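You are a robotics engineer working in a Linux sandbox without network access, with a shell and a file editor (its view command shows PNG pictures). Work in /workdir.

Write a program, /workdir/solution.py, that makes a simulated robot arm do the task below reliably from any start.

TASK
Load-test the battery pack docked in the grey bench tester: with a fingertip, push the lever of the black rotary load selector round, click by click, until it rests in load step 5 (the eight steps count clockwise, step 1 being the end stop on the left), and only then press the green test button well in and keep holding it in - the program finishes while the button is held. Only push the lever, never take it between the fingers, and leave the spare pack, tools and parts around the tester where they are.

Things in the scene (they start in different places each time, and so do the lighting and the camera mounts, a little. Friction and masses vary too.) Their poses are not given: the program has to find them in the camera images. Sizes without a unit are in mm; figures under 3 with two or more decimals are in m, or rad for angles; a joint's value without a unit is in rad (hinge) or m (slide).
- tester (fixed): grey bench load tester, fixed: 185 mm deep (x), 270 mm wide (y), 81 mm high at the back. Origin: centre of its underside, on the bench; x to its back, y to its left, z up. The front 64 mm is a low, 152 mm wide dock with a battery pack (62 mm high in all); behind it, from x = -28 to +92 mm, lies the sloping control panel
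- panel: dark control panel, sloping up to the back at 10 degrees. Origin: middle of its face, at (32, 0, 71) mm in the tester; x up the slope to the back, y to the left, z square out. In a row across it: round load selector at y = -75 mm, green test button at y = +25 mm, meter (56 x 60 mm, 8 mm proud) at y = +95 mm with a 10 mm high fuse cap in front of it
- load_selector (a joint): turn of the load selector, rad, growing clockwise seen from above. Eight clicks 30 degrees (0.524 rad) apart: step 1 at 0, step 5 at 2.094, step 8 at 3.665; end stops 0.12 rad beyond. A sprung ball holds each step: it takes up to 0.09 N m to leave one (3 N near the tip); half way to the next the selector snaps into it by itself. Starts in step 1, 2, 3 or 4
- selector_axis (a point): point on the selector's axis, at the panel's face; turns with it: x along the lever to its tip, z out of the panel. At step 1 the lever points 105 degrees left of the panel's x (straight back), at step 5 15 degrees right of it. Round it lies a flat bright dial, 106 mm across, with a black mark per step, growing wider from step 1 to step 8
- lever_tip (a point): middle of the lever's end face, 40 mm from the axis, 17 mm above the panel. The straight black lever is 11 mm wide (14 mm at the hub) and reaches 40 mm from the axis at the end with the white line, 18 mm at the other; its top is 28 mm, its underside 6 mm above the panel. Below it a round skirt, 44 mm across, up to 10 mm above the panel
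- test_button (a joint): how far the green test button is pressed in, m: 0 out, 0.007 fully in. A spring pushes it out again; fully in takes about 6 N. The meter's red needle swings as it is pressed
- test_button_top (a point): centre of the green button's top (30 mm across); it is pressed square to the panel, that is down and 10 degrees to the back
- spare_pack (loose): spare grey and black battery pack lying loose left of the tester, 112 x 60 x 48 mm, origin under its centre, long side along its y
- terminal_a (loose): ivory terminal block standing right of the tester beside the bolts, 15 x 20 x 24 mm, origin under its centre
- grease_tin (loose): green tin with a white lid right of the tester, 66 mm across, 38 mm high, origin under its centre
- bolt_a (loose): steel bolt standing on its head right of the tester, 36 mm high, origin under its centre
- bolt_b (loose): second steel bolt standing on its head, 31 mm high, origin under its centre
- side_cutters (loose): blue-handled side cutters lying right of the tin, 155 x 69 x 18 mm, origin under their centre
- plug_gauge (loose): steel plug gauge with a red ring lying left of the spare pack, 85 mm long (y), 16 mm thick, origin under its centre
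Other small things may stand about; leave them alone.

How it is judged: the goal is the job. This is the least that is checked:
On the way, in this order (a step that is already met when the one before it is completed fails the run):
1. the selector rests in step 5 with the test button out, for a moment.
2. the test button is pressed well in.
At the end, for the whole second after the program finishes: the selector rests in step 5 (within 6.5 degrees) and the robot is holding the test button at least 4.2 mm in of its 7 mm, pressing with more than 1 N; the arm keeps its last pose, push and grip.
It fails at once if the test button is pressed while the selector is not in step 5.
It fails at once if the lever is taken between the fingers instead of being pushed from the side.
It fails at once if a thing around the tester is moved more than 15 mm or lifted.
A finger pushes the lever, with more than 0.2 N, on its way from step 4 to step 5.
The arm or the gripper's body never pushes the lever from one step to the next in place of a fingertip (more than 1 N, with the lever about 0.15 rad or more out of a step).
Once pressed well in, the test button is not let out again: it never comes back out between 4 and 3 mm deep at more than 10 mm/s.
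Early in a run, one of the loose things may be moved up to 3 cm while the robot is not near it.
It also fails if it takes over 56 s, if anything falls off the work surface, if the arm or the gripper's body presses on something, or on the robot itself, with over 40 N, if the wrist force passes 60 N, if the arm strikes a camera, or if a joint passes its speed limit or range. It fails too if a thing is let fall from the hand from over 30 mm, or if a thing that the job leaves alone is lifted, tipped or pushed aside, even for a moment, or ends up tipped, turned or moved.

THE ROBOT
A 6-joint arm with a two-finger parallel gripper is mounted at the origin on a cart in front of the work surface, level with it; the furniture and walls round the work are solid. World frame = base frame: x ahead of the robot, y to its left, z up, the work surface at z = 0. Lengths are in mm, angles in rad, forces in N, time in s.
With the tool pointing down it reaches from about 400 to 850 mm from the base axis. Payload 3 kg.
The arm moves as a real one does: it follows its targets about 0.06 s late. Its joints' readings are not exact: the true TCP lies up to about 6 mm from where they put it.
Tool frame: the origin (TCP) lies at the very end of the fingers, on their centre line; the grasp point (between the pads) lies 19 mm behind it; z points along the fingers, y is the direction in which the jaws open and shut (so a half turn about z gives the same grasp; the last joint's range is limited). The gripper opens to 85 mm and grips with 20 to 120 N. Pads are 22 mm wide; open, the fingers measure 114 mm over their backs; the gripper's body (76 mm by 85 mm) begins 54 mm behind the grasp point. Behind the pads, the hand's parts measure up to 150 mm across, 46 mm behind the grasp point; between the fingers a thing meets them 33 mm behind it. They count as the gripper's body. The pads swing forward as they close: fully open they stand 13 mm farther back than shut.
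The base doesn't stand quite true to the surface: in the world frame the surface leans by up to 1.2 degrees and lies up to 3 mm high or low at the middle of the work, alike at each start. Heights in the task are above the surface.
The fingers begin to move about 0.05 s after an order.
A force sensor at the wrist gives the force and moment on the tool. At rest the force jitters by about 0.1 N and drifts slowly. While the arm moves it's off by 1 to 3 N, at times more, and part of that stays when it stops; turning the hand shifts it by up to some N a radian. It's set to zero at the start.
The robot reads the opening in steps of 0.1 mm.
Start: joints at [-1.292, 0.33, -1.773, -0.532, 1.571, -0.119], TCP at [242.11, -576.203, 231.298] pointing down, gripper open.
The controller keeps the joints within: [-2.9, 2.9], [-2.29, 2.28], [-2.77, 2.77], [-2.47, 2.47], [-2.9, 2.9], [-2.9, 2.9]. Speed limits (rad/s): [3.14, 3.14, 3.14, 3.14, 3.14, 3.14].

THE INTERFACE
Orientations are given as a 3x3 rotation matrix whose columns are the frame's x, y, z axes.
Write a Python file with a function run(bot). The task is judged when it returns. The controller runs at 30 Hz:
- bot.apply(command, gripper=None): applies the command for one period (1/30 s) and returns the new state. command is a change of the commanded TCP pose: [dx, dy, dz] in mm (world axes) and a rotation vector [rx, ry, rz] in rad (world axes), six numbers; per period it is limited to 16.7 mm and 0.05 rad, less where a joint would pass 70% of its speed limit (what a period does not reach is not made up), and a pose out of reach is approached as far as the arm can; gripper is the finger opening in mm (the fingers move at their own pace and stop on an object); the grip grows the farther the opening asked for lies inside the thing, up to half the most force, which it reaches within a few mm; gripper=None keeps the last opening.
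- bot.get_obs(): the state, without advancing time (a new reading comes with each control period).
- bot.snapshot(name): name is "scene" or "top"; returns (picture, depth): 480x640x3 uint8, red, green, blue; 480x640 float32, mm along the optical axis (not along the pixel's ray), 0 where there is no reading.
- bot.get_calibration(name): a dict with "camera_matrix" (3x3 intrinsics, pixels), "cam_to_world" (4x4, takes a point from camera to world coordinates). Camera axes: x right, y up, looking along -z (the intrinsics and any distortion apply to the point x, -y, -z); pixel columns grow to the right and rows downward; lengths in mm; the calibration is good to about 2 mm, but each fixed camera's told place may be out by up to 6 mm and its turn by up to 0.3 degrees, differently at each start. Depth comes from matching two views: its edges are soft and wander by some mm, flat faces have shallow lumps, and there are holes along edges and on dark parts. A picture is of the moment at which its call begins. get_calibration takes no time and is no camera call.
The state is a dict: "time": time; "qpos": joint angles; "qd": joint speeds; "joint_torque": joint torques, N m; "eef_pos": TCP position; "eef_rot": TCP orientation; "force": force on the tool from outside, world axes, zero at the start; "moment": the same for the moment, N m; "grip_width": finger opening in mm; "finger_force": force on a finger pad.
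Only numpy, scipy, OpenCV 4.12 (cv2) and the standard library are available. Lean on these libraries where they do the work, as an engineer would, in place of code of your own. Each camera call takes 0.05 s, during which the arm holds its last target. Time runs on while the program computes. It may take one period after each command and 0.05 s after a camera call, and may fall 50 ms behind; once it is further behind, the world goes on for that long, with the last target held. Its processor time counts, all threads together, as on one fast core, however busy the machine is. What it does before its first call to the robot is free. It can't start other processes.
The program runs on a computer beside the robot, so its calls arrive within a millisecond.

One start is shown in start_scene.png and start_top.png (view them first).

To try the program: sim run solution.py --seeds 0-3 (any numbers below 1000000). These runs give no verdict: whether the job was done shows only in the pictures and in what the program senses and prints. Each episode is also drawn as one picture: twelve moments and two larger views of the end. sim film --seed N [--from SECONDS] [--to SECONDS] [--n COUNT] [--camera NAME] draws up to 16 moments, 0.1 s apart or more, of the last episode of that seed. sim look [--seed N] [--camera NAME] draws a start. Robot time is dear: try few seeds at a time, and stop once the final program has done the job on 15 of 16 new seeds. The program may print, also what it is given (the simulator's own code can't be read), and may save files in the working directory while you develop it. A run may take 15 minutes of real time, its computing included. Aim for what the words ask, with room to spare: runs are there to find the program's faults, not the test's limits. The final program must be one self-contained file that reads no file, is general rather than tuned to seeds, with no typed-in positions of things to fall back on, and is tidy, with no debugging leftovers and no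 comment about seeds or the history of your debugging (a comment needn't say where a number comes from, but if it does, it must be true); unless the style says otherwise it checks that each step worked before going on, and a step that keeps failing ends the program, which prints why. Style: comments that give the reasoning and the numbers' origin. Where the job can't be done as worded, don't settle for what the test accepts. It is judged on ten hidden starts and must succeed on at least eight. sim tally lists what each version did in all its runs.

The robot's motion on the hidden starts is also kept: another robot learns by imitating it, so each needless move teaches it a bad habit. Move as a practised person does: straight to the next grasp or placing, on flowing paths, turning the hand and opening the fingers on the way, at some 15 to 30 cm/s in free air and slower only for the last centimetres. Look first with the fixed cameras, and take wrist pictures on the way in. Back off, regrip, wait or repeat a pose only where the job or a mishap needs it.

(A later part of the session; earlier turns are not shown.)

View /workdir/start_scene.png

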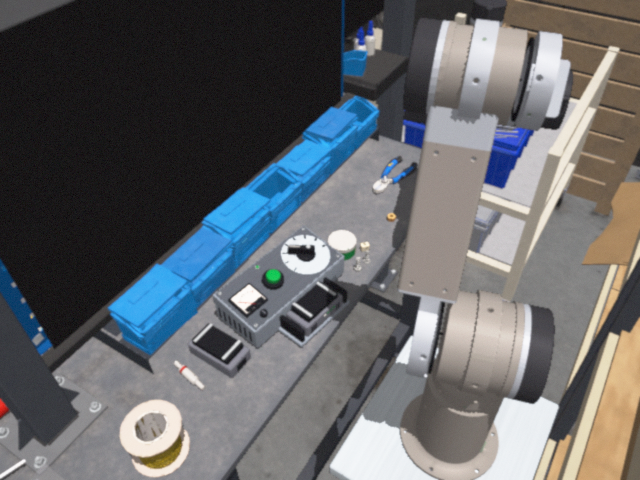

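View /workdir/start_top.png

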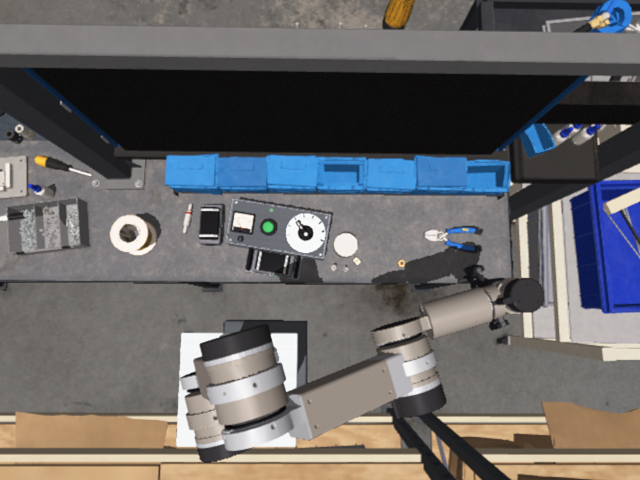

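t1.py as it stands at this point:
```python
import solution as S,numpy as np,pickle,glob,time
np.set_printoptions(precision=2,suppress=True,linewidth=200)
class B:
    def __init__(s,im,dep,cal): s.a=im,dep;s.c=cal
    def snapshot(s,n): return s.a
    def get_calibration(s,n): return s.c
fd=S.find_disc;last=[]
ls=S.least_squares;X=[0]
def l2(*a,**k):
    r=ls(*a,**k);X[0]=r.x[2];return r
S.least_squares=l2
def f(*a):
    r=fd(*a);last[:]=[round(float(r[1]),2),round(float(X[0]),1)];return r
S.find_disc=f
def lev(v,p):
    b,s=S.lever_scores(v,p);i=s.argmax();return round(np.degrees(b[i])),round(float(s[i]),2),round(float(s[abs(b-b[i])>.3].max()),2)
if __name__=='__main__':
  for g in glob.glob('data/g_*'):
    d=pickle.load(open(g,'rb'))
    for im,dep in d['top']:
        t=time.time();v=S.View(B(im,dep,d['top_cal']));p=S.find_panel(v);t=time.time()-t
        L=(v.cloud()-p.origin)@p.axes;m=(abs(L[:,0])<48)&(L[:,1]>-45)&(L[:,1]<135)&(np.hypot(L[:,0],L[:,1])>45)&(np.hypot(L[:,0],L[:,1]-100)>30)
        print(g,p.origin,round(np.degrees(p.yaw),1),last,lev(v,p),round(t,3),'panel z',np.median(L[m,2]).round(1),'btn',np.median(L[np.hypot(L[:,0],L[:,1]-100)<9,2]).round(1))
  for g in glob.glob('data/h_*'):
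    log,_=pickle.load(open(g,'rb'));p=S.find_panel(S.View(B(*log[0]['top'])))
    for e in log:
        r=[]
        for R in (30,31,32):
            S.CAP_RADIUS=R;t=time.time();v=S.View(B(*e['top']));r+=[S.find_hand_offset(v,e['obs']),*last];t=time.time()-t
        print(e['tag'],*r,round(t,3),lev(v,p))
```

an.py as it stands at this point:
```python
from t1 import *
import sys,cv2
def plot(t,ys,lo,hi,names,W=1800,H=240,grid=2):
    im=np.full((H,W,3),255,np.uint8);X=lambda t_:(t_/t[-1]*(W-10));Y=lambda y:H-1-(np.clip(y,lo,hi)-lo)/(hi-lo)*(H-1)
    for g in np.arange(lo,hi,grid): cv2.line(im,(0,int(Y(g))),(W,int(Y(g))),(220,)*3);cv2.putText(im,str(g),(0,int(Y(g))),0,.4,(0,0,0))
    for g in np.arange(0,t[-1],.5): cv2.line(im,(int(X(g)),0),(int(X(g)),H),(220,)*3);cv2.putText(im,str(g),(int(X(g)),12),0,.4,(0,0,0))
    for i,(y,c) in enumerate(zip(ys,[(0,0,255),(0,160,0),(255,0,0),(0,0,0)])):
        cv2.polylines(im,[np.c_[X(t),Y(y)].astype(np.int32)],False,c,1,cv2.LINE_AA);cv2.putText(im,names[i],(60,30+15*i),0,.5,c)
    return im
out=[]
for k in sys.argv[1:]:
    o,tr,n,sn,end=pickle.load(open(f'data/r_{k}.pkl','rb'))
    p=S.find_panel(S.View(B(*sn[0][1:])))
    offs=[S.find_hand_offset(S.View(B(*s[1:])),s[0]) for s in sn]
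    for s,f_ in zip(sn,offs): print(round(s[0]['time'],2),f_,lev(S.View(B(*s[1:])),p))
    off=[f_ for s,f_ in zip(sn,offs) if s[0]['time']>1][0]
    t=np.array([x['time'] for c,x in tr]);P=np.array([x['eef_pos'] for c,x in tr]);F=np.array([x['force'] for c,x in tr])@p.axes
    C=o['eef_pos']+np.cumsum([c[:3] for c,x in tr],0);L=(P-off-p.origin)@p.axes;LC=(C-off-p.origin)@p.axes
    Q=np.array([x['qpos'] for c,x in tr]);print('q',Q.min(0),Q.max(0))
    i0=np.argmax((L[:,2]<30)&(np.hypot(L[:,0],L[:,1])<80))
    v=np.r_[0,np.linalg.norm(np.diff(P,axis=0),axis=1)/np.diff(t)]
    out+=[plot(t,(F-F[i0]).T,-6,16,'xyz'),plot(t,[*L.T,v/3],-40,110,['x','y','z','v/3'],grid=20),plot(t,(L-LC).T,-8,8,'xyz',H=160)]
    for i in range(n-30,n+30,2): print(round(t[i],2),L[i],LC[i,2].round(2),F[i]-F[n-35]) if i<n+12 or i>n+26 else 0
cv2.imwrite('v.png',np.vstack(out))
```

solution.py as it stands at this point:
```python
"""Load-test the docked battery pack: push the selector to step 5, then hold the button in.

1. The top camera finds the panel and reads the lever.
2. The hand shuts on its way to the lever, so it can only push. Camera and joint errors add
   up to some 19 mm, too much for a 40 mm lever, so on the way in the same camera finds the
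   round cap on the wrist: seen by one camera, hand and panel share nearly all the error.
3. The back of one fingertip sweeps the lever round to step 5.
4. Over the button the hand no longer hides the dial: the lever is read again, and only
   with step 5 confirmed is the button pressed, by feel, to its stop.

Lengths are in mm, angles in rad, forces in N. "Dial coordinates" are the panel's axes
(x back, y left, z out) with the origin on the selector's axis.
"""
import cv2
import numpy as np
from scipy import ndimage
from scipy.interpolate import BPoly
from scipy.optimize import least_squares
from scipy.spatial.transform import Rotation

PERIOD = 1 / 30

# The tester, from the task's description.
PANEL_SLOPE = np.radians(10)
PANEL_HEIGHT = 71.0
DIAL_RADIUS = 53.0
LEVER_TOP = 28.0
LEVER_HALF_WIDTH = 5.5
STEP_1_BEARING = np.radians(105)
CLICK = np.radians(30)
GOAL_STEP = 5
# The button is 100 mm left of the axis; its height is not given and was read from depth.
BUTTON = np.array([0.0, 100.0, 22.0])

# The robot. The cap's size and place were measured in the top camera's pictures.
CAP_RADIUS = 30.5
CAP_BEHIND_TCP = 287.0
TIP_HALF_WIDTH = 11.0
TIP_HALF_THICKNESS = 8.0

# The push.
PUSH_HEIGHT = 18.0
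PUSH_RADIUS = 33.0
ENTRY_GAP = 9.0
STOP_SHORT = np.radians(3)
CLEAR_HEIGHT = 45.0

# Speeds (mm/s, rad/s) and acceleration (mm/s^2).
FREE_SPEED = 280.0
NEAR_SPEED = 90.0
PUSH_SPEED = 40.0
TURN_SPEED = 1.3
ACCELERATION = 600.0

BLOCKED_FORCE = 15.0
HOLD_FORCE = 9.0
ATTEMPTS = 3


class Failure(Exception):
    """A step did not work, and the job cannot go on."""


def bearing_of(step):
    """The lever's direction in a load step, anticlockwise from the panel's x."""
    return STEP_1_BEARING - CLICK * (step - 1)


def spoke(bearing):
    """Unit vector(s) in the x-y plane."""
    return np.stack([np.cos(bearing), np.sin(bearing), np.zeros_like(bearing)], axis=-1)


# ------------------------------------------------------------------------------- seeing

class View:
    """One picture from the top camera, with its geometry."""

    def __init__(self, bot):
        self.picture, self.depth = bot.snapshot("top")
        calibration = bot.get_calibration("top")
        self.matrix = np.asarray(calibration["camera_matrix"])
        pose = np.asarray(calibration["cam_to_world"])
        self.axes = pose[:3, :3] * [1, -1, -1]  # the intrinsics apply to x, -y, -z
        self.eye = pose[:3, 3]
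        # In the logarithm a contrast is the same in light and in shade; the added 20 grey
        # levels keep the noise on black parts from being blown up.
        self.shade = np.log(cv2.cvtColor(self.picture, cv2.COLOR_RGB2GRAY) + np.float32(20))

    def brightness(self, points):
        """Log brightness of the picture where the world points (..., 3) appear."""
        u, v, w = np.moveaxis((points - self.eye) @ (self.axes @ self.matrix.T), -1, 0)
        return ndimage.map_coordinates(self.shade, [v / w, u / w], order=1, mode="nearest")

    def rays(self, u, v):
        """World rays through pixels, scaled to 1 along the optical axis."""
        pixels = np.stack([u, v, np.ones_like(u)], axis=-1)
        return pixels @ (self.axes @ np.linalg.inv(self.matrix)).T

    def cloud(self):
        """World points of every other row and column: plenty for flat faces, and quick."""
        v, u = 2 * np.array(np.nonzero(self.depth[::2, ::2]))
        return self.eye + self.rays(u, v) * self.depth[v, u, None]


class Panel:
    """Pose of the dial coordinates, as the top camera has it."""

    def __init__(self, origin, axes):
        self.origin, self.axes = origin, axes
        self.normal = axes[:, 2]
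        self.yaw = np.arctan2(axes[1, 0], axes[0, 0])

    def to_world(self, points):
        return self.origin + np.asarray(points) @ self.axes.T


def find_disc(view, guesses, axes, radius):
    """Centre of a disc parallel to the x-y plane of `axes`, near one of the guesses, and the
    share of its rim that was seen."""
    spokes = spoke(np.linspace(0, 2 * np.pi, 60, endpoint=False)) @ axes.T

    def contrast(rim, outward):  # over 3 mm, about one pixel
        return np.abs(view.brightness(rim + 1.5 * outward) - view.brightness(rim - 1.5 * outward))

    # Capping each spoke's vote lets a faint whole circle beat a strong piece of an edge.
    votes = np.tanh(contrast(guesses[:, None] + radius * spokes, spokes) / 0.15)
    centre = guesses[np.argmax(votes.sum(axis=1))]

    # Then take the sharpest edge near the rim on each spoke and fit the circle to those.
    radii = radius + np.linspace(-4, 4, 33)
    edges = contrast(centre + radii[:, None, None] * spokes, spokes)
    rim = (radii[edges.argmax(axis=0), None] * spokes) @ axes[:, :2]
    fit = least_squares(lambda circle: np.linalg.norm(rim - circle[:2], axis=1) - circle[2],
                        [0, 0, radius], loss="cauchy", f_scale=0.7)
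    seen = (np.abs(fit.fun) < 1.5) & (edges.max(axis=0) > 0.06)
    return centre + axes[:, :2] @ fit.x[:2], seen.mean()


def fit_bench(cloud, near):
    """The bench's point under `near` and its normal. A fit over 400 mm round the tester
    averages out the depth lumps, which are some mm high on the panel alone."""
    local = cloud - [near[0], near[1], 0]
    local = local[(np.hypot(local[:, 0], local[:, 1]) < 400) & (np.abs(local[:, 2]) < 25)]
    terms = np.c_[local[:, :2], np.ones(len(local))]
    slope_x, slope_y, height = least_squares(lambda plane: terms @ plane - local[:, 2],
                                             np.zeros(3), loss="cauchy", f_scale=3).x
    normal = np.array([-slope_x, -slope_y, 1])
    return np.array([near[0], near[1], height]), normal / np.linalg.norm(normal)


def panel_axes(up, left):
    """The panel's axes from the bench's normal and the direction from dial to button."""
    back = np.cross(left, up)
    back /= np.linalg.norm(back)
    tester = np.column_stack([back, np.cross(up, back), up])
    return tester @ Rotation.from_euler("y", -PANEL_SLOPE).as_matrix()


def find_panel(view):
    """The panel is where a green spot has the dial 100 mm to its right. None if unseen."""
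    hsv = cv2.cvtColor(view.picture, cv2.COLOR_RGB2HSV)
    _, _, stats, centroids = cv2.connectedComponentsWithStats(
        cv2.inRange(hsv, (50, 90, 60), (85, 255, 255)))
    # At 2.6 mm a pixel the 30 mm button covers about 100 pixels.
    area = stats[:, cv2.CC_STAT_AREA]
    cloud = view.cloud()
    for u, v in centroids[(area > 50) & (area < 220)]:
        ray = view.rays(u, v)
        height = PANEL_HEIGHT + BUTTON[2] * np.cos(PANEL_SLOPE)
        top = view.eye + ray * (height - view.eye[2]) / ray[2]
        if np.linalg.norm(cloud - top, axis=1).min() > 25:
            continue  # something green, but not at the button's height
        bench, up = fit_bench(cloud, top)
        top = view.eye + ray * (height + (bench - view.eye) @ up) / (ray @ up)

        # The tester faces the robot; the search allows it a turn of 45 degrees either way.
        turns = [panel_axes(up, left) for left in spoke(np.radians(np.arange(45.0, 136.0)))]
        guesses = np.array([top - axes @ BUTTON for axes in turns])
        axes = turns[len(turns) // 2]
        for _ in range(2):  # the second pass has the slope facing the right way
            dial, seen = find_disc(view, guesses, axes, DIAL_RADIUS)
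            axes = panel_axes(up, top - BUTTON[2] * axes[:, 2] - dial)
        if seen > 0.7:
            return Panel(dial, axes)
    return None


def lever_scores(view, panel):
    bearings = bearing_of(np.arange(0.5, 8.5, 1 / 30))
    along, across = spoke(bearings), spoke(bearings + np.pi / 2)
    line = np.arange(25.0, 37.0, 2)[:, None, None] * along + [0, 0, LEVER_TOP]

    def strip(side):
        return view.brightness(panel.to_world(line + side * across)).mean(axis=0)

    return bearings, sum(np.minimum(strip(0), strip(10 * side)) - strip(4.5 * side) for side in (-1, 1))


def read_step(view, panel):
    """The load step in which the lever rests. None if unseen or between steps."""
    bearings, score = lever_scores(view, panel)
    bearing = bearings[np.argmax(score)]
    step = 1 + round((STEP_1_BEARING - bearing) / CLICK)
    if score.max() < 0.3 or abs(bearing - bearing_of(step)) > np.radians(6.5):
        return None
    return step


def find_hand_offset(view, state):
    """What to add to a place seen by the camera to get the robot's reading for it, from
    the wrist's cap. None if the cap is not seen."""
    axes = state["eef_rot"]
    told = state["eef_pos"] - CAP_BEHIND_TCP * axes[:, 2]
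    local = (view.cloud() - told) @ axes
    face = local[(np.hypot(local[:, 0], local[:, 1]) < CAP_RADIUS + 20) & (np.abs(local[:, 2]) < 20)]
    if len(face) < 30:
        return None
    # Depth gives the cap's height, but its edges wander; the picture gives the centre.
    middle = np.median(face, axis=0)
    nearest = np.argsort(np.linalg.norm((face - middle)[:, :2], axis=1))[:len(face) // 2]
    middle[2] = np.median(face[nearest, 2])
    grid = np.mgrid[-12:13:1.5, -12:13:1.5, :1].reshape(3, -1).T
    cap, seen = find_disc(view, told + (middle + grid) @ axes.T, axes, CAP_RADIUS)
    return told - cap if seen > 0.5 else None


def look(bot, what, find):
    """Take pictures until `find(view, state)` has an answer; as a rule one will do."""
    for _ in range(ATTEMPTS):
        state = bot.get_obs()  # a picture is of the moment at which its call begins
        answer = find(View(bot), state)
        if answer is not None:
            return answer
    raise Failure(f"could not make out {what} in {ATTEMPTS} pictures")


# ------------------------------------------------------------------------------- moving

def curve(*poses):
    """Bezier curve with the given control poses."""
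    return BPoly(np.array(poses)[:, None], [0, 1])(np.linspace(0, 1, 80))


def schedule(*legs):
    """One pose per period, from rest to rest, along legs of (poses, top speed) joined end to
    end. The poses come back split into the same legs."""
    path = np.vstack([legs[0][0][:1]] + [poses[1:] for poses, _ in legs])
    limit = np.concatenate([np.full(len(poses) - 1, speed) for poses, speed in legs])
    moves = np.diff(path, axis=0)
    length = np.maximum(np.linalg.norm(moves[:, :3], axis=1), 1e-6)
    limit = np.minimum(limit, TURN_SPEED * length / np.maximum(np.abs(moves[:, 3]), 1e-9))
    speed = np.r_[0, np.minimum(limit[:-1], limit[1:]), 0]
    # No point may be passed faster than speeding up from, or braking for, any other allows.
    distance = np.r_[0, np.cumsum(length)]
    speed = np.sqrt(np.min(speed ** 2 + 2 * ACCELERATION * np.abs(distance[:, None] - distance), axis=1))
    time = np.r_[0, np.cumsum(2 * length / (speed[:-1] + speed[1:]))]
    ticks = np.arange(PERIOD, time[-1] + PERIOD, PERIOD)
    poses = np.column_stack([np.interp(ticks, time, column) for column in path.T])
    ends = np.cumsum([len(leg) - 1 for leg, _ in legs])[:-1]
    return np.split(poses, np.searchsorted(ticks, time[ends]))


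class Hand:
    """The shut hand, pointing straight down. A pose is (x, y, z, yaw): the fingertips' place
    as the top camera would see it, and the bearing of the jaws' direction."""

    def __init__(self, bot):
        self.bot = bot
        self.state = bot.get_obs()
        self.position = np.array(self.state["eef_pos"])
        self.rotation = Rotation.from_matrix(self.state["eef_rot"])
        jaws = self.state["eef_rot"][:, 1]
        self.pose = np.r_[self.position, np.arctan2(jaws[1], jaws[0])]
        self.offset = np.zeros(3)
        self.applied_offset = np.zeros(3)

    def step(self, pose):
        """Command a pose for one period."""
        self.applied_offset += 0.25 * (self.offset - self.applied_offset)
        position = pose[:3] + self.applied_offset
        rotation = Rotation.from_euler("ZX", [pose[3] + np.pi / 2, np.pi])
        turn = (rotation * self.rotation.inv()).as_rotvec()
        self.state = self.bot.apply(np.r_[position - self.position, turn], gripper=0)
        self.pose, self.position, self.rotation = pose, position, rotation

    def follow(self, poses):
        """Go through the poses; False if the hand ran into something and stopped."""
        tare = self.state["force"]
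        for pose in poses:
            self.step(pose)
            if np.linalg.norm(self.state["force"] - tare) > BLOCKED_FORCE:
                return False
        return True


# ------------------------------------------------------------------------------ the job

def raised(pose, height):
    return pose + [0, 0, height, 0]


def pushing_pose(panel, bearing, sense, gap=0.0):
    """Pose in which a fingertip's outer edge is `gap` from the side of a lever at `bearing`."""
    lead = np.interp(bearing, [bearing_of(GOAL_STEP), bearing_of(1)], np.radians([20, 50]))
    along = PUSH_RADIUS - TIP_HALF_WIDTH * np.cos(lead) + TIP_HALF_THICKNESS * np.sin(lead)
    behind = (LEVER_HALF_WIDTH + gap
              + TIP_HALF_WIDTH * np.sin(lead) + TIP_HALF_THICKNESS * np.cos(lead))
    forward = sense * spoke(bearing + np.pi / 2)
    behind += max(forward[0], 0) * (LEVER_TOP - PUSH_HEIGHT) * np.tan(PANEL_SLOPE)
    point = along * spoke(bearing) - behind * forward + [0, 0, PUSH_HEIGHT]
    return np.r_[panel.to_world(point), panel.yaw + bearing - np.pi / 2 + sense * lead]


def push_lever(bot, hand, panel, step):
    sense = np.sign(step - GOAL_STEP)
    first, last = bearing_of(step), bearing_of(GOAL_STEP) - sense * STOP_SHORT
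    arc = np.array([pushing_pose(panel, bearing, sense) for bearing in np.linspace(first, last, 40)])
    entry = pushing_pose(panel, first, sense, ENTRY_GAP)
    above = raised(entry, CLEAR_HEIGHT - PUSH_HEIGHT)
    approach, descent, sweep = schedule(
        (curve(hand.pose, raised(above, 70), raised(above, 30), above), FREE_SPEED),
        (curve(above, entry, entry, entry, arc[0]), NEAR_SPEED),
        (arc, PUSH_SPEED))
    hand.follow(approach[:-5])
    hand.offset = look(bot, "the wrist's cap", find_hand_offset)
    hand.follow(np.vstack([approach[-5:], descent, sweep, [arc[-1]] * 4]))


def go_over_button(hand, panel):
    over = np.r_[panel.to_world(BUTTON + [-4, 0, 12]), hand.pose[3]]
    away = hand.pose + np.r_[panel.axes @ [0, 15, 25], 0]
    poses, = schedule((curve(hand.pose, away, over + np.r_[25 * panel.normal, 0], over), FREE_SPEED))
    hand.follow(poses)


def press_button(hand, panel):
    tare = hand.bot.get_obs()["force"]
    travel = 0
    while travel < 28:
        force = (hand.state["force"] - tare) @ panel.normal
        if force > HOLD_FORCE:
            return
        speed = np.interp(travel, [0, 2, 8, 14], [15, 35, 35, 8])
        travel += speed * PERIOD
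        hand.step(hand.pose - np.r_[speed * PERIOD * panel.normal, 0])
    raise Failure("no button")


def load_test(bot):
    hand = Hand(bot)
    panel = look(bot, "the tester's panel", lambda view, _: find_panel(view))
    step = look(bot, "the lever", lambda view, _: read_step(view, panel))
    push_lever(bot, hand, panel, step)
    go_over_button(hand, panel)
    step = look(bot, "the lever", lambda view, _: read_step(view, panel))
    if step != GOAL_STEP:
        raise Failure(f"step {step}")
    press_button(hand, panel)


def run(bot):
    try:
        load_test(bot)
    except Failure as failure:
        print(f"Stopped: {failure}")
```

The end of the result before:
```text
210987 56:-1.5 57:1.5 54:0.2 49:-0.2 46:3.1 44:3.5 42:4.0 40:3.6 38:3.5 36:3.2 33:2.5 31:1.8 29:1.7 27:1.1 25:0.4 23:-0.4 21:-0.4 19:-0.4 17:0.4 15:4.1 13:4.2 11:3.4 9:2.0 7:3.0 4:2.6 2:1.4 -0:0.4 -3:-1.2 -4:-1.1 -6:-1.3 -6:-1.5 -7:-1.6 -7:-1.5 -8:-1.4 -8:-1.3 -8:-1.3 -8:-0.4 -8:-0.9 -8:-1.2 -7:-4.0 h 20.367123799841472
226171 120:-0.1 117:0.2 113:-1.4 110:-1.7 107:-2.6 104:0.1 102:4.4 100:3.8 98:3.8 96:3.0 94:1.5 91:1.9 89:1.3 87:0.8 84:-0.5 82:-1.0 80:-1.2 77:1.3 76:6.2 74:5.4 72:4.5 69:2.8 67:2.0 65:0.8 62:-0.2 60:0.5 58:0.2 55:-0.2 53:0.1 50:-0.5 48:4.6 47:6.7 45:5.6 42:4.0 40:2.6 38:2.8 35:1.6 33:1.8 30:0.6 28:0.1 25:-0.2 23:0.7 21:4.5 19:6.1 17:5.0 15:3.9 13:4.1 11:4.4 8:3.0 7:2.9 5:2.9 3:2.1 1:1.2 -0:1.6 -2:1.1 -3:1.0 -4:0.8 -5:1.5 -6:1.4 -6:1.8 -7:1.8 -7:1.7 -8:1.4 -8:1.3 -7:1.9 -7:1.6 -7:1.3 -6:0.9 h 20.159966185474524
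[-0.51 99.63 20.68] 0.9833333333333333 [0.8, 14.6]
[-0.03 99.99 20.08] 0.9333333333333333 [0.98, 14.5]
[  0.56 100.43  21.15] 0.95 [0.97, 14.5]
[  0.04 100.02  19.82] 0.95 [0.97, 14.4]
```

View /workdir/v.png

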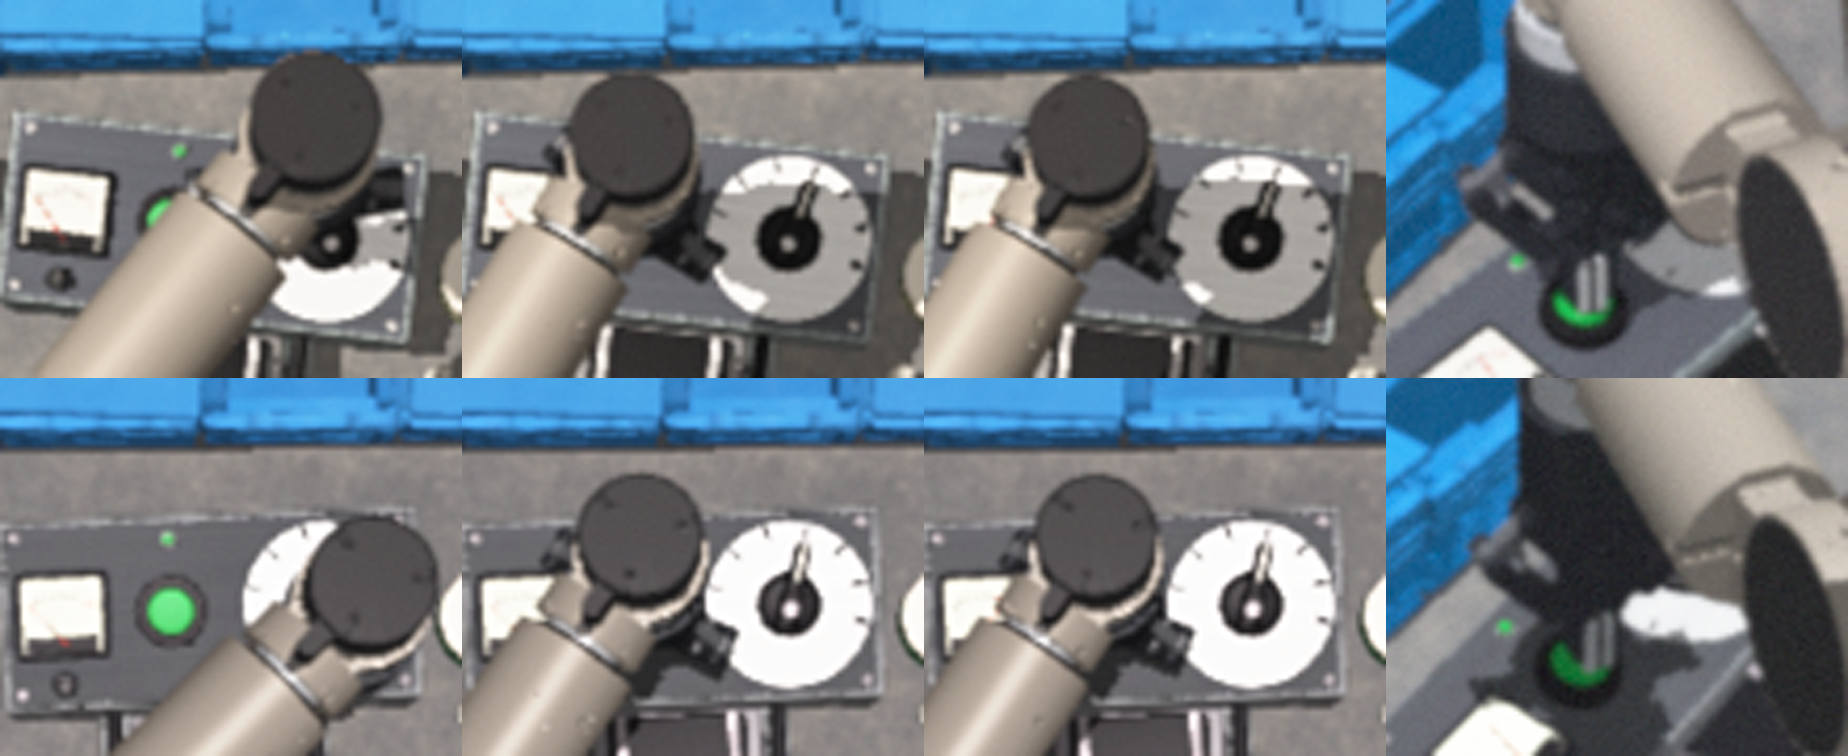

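```bash
cd /workdir; python3 - <<'E'
s=open('solution.py').read()
def cut(a,b,new):
    global s
    i=s.index(a);j=s.index(b,i) if b else len(s);s=s[:i]+new+s[j:]
s=s.replace('import cv2\n','from collections import deque\n\nimport cv2\n').replace('import BPoly','import BPoly, CubicHermiteSpline')
cut('# The button is 100','def bearing_of','''BUTTON_TRAVEL = 7.0
# The button's top in dial coordinates. Its height is not given: pictures and depth put it
# between 20 and 24 mm, which is near enough, since the press goes by feel.
BUTTON = np.array([0.0, 100.0, 23.0])

# The dark cap on the wrist lies on the tool's axis. Its radius was measured in the top
# camera's pictures, its distance in the depth and by touching the button.
CAP_RADIUS = 30.5
CAP_BEHIND_TCP = 291.0
# The shut fingertips: the pads' given width, and an estimated thickness that agrees with
# where the wrist feels them meet the lever.
TIP_HALF_WIDTH = 11.0
TIP_HALF_THICKNESS = 8.0

PUSH_HEIGHT = 17.0   # the arm runs 2 mm high: midway between skirt (10) and lever top (28)
PUSH_RADIUS = 33.0   # good leverage, with 7 mm in hand to the lever's end
ENTRY_GAP = 13.0     # come down this far beside the lever: covers aiming error and lag
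CLEAR_HEIGHT = 45.0  # 17 mm over the lever, the highest thing on the panel

FREE_SPEED = 280.0    # mm/s in free air
NEAR_SPEED = 80.0     # mm/s for the last 3 cm down beside the lever
PUSH_SPEED = 40.0     # mm/s; 0.4 s a click, so the lever seats in each before the next
TURN_SPEED = 1.3      # rad/s, under the controller's 0.05 rad a period
ACCELERATION = 600.0  # mm/s^2: full speed in half a second

TOUCH_FORCE = 2.0     # over the sensor's error in a slow move, under the button's spring
HOLD_FORCE = 9.0      # half as much again as the spring's 6 N: the button is on its stop
BLOCKED_FORCE = 20.0  # well over a click (up to 8 N at the wrist), well under the 40 N limit
ATTEMPTS = 3


class Failure(Exception):
    """A step did not work."""


class Blocked(Failure):
    """The hand ran into something and has backed off."""


''')
s=s.replace('''    # Then take the sharpest edge near the rim on each spoke and fit the circle to those.
''','''    # Then fit a circle to the sharpest edge near the rim on each spoke. Its radius is left
    # free, because blur makes a bright disc look about 1 mm larger.
''')
s=s.replace("        if seen > 0.7:\n","        if seen > 0.7:  # the real dial shows over 90% of its rim\n")
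cut('def lever_scores','def find_hand_offset','''def read_step(view, panel):
    """The load step in which the lever rests. None if unseen or between steps.

    Outside the skirt the lever's top shows as two dark lines, with the white line between
    them and the bright dial on both sides. Asking for that pattern, not just for darkness,
    keeps shadows from being taken for the lever."""
    bearings = bearing_of(np.linspace(0.6, 8.4, 235))  # every degree
    middle = np.arange(25.0, 37.0, 2)[:, None, None] * spoke(bearings) + [0, 0, LEVER_TOP]
    across = spoke(bearings + np.pi / 2)

    def strip(aside):
        return view.brightness(panel.to_world(middle + aside * across)).mean(axis=0)

    score = sum(np.minimum(strip(0), strip(10 * side)) - strip(4.5 * side) for side in (-1, 1))
    bearing = bearings[np.argmax(score)]
    step = 1 + round((STEP_1_BEARING - bearing) / CLICK)
    # The bare dial scores about 0, the lever 0.5 to 1; 6.5 degrees is the task's tolerance.
    if score.max() < 0.2 or abs(bearing - bearing_of(step)) > np.radians(6.5):
        return None
    return step


def survey(view):
    """The panel and the lever's step from one picture. None if either is unseen."""
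    panel = find_panel(view)
    step = read_step(view, panel) if panel else None
    return (panel, step) if step else None


''')
s=s.replace('''    face = local[(np.hypot(local[:, 0], local[:, 1]) < CAP_RADIUS + 20) & (np.abs(local[:, 2]) < 20)]
''','''    # Camera and joint errors together leave the cap within 20 mm of where it is told to be.
    aside = np.hypot(local[:, 0], local[:, 1])
    face = local[(aside < CAP_RADIUS + 20) & (np.abs(local[:, 2]) < 20)]
''').replace("    return told - cap if seen > 0.5 else None","    return told - cap if seen > 0.5 else None  # part of the rim is dark on dark")
cut('    speed = np.sqrt(np.min','    ends = np','''    gained = 2 * ACCELERATION * np.abs(distance[:, None] - distance)
    speed = np.sqrt(np.min(speed ** 2 + gained, axis=1))
    time = np.r_[0, np.cumsum(2 * length / (speed[:-1] + speed[1:]))]
    ticks = np.linspace(0, time[-1], int(time[-1] / PERIOD) + 2)[1:]
    covered = CubicHermiteSpline(time, distance, speed)(ticks)
    poses = np.column_stack([np.interp(covered, distance, column) for column in path.T])
''')
cut('        self.applied_offset = np.zeros(3)',None,'''        self.applied_offset = np.zeros(3)
        self.trail = deque(maxlen=8)  # poses and forces of the last quarter second

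    def step(self, pose):
        """Command a pose for one period. A new offset is blended in, so nothing jerks."""
        self.applied_offset += 0.25 * (self.offset - self.applied_offset)
        position = pose[:3] + self.applied_offset
        rotation = Rotation.from_euler("ZX", [pose[3] + np.pi / 2, np.pi])
        turn = (rotation * self.rotation.inv()).as_rotvec()
        self.state = self.bot.apply(np.r_[position - self.position, turn], gripper=0)
        self.pose, self.position, self.rotation = pose, position, rotation

    def follow(self, poses):
        """Go through the poses, backing off the way the hand came if it meets something
        solid. The sensor's zero shifts as the hand turns, so only a quick change counts."""
        for pose in poses:
            self.trail.append((self.pose, self.state["force"]))
            self.step(pose)
            if np.linalg.norm(self.state["force"] - self.trail[0][1]) > BLOCKED_FORCE:
                while self.trail:
                    self.step(self.trail.pop()[0])
                raise Blocked(f"the hand met something solid near {np.round(pose[:3])}")


# ------------------------------------------------------------------------------ the job

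def shifted(pose, shift):
    return pose + np.r_[shift, 0]


def pushing_pose(panel, bearing, sense, gap=0.0):
    """The pose for pushing a lever at `bearing` clockwise (sense -1) or back (+1), with the
    fingertip `gap` short of the lever's side.

    The back of one finger faces the lever, so the other finger never touches it. That face
    is turned ahead of the lever, so its outer edge does the pushing, at a known radius. A
    lead of 50 degrees at step 1 saves turning the wrist; 20 at step 5 keeps the hand's wide
    side from pointing at the bins behind the tester. The hand stays upright: square to the
    panel it would fold the elbow to its limit."""
    lead = np.interp(bearing, [bearing_of(GOAL_STEP), bearing_of(1)], np.radians([20, 50]))
    along = PUSH_RADIUS - TIP_HALF_WIDTH * np.cos(lead) + TIP_HALF_THICKNESS * np.sin(lead)
    behind = (LEVER_HALF_WIDTH + gap
              + TIP_HALF_WIDTH * np.sin(lead) + TIP_HALF_THICKNESS * np.cos(lead))
    forward = sense * spoke(bearing + np.pi / 2)
    # Pushed up the slope, the lever leans towards the finger and meets it with its top edge.
    behind += max(forward[0], 0) * (LEVER_TOP - PUSH_HEIGHT) * np.tan(PANEL_SLOPE)
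    point = along * spoke(bearing) - behind * forward + [0, 0, PUSH_HEIGHT]
    return np.r_[panel.to_world(point), panel.yaw + bearing - np.pi / 2 + sense * lead]


def push_lever(bot, hand, panel, step):
    """In one movement, come down beside the lever and sweep it from `step` to the goal step.
    The lever snaps in from half a click either side, which forgives 8 mm at the fingertip."""
    sense = np.sign(step - GOAL_STEP)
    bearings = np.linspace(bearing_of(step), bearing_of(GOAL_STEP), 40)
    arc = np.array([pushing_pose(panel, bearing, sense) for bearing in bearings])
    entry = pushing_pose(panel, bearings[0], sense, ENTRY_GAP)
    above = shifted(entry, [0, 0, CLEAR_HEIGHT - PUSH_HEIGHT])
    # Control poses over the entry keep the path high over the loose things and end it steeply.
    way_in = curve(hand.pose, shifted(above, [0, 0, 70]), shifted(above, [0, 0, 30]), above)
    approach, descent, sweep = schedule((way_in, FREE_SPEED),
                                        (curve(above, entry, entry, arc[0]), NEAR_SPEED),
                                        (arc, PUSH_SPEED))

    # The joints' error changes with the pose, so the cap is looked at as late as still leaves
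    # time to blend the correction in above the lever.
    hand.follow(approach[:-5])
    hand.offset = look(bot, "the wrist's cap", find_hand_offset)
    if hand.state["grip_width"] > 3:
        raise Failure("the fingers did not shut, and the lever could get between them")
    hand.follow(approach[-5:])
    try:
        hand.follow(np.vstack([descent, sweep]))
    except Blocked as mishap:
        print(f"Push broken off: {mishap}")  # the next look tells how far the lever got


def go_over_button(hand, panel):
    """Lift clear of the lever and arc over to 12 mm above the button."""
    # The upright fingertips meet the sloping button with their rear edge; aiming 4 mm to the
    # front brings that edge nearer the button's middle.
    over = np.r_[panel.to_world(BUTTON + [-4, 0, 12]), hand.pose[3]]
    # After a push back from a higher step the lever is in the way: rise more steeply then.
    across_lever = (hand.pose[:3] - panel.origin) @ panel.axes[:, 1] < 0
    lift = [shifted(hand.pose, height * panel.normal)
            for height in ((45, 45) if across_lever else (25,))]
    path = curve(hand.pose, *lift, shifted(over, 25 * panel.normal), over)
    hand.follow(*schedule((path, FREE_SPEED)))


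def press_button(bot, hand, panel):
    """Press square to the panel until the button is felt on its stop, and stay there."""
    start, first_pose = bot.get_obs(), hand.pose
    first_position = hand.position
    ordered, touched = 0.0, None
    # 12 mm of air and 7 of travel, with 9 to spare.
    while ordered < 28:
        force = (hand.state["force"] - start["force"]) @ panel.normal
        reached = (first_position - hand.state["eef_pos"]) @ panel.normal
        if force < TOUCH_FORCE:
            touched = None
        elif touched is None:
            touched = reached
        depth = 0.0 if touched is None else reached - touched
        # The touch is felt up to 2 mm late, so the full travel may show as only 5 mm.
        if force > HOLD_FORCE and depth > 4.5:
            return depth, force
        if force > BLOCKED_FORCE:
            raise Failure(f"the button blocked after {depth:.1f} mm")

        # The arm runs 0.1 s behind here and builds up some 25 N/mm on the stop, so it brakes
        # from 35 mm/s and creeps the last millimetre or two at 3 mm/s.
        left = np.inf if touched is None else touched + BUTTON_TRAVEL - 1.5 - ordered
        ordered += np.clip(left / 0.1, 3, 35) * PERIOD
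        hand.step(shifted(first_pose, -ordered * panel.normal))
    raise Failure("the button's stop was not felt")


def load_test(bot):
    hand = Hand(bot)
    panel, step = look(bot, "the tester's panel and lever", lambda view, _: survey(view))
    print(f"The selector starts in step {step}.")
    for _ in range(ATTEMPTS):
        if step != GOAL_STEP:
            push_lever(bot, hand, panel, step)
        go_over_button(hand, panel)
        step = look(bot, "the lever", lambda view, _: read_step(view, panel))
        print(f"The selector rests in step {step}.")
        if step == GOAL_STEP:
            depth, force = press_button(bot, hand, panel)
            print(f"Holding the button: felt its stop {depth:.1f} mm in, at {force:.0f} N.")
            return
    raise Failure(f"the selector is in step {step} after {ATTEMPTS} pushes; button not pressed")


def run(bot):
    try:
        load_test(bot)
    except Failure as failure:
        print(f"Stopped: {failure}")
''')
open('solution.py','w').write(s)
t=open('t1.py').read()
t=t.replace("def lev(v,p):\n    b,s=S.lever_scores(v,p);","""def lev(v,p):
    b=S.bearing_of(np.linspace(0.6,8.4,235));m=np.arange(25.,37,2)[:,None,None]*S.spoke(b)+[0,0,28];st=lambda a:v.brightness(p.to_world(m+a*S.spoke(b+np.pi/2))).mean(0)
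    s=sum(np.minimum(st(0),st(10*k))-st(4.5*k) for k in(-1,1));""")
open('t1.py','w').write(t)
E
cat > summ.py <<'E'
from t1 import *
import sys,cv2,re
ims=[]
for k in re.findall(r'log (\d+)',open(sys.argv[1]).read()):
    o,tr,n,sn,end=pickle.load(open(f'data/r_{k}.pkl','rb'))
    V=[S.View(B(*s[1:])) for s in sn]
    p=S.find_panel(V[0]);ds=list(last);off=S.find_hand_offset(V[1],sn[1][0]);cs=list(last);off2=S.find_hand_offset(V[-1],sn[-1][0]);cs2=list(last)
    R=[]
    for c,x in tr:
        L=(x['eef_pos']-off-p.origin)@p.axes
        if L[2]>30 or np.hypot(*L[:2])>60: continue
        A=p.axes.T@x['eef_rot'];b=[]
        for sx in(-1,1):
            for up in (0,28-L[2]):
                q=L+A@[sx*11,8,-up];b.append(np.arctan2(q[1],q[0])-np.arcsin(5.5/np.hypot(*q[:2])))
        R.append((x['time'],np.degrees(min(b)),*(x['force']@p.axes),L[2]))
    R=np.array(R);i=R[:,1].argmin();Rr=R[:i+1];b=np.radians(Rr[2:,1]);d=Rr[2:,2:4]-Rr[:-2,2:4];ft=-d[:,0]*np.sin(b)+d[:,1]*np.cos(b)
    on=[]
    for st in (105,75,45,15):
        m=abs(Rr[1:-1,1]-st)<14
        if Rr[0,1]>st: on.append(round(Rr[1:-1,1][m][ft[m].argmax()]-st))
    F=np.array([x['force'] for c,x in tr])-sn[-1][0]['force'];Le=(tr[-1][1]['eef_pos']-off-p.origin)@p.axes
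    print(k,p.origin.round(),f'yaw {np.degrees(p.yaw):.0f}',ds,'off',off,cs,off2,cs2,'pics',len(sn),'\n    lev',lev(V[0],p),lev(V[-1],p),lev(S.View(B(*end['top'])),p),f'entry {R[0,1]:.0f} onset',on,f'reach {R[i,1]:.0f} h {np.median(R[:,5]):.1f} Fmax {np.linalg.norm(R[:,2:5]-R[0,2:5],axis=1).max():.1f} end',Le,'hold',(F[n:]@p.normal).min().round(1),(F[-1]@p.normal).round(1),f"T {tr[n-1][1]['time']:.1f}")
    r=[]
    for v in (S.View(B(*end['top'])),S.View(B(*end['scene']))):
        u=(p.to_world([10,75,20])-v.eye)@v.axes@v.matrix.T;x,y=(u[:2]/u[2]).astype(int)
        r.append(cv2.resize(v.picture[y-40:y+45,x-58:x+55,::-1],None,fx=4,fy=4,interpolation=cv2.INTER_CUBIC))
    ims.append(np.vstack(r))
while len(ims)%4: ims.append(ims[0]*0)
cv2.imwrite('e.png',np.vstack([np.hstack(ims[i:i+4]) for i in range(0,len(ims),4)]))
E
cat solution.py wrap.txt > dev.py; sim run dev.py --seeds 4-7 | tee o.txt; python3 summ.py o.txt; python3 an.py $(grep -oP 'log \K\d+' o.txt | head -2) >/dev/null
```

View /workdir/e.png

View /workdir/v.png

```text
seed 4: ran (8.15 s)
  peaks (forces smoothed over 0.04 s; joint_speed as a share of its limit): {'wrist_N': 12.18, 'joint_speed': 0.29}
  printed:
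    The selector starts in step 3.
    The selector rests in step 5.
    Holding the button: felt its stop 6.5 mm in, at 10 N.
    log 226490
seed 5: ran (9.18 s)
  peaks (forces smoothed over 0.04 s; joint_speed as a share of its limit): {'wrist_N': 11.77, 'joint_speed': 0.31}
  printed:
    The selector starts in step 1.
    The selector rests in step 5.
    Holding the button: felt its stop 6.7 mm in, at 10 N.
    log 201295
seed 6: ran (7.65 s)
  peaks (forces smoothed over 0.04 s; joint_speed as a share of its limit): {'wrist_N': 11.32, 'joint_speed': 0.29}
  printed:
    The selector starts in step 4.
    The selector rests in step 5.
    Holding the button: felt its stop 6.6 mm in, at 9 N.
    log 209088
seed 7: ran (7.48 s)
  peaks (forces smoothed over 0.04 s; joint_speed as a share of its limit): {'wrist_N': 7.61, 'joint_speed': 0.29}
  printed:
    The selector starts in step 2.
    Stopped: could not make out the lever in 3 pictures
    log 225620
seed 4 drawn, picture: /workdir/pics/film_12_4.png
seed 5 drawn, picture: /workdir/pics/film_12_5.png
seed 6 drawn, picture: /workdir/pics/film_12_6.png
seed 7 drawn, picture: /workdir/pics/film_12_7.png
4 run
226490 [ 415. -250.   71.] yaw -8 [0.98, 53.8] off [ 1.96 -4.12  6.38] [0.73, 30.9] [ 2.58 -4.18  3.96] [0.73, 30.9] pics 3 
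    lev (45, 0.29, 0.08) (-15, 0.4, 0.11) (-15, 0.39, 0.11) entry 62 onset [-4, -3] reach -10 h 19.1 Fmax 7.6 end [-3.34 99.77 13.63] hold 12.5 13.4 T 5.8
201295 [ 425. -205.   65.] yaw -4 [1.0, 54.0] off [-2.86 -3.11  8.4 ] [0.8, 31.2] [-2.07 -3.5   8.26] [0.65, 31.2] pics 3 
    lev (105, 0.44, 0.11) (-15, 0.48, 0.11) (-15, 0.49, 0.11) entry 126 onset [-3, -1, 0, 1] reach -9 h 19.3 Fmax 10.5 end [-3.27 99.67 16.96] hold 11.7 12.6 T 6.8
209088 [ 424. -275.   80.] yaw -2 [0.98, 53.6] off [-2.52 -1.93 -3.81] [0.78, 30.4] [-2.27 -2.32 -3.06] [0.65, 30.9] pics 3 
    lev (15, 0.49, 0.13) (-14, 0.28, 0.0) (-14, 0.28, 0.0) entry 32 onset [0] reach -11 h 18.7 Fmax 5.0 end [-3.39 99.6  15.81] hold 10.2 11.2 T 5.2
225620 [ 422. -191.   76.] yaw -5 [1.0, 53.6] off [-2.01 -3.33  0.2 ] [0.83, 31.0] [-0.69 -3.42 -2.83] [0.77, 31.0] pics 5 
    lev (76, 0.85, 0.19) (-5, 0.4, 0.08) (-5, 0.39, 0.08) entry 92 onset [-1, -3, -2] reach -9 h 19.5 Fmax 9.7 end [-3.66 99.94 35.52] hold -0.3 -0.2 T 4.9
```

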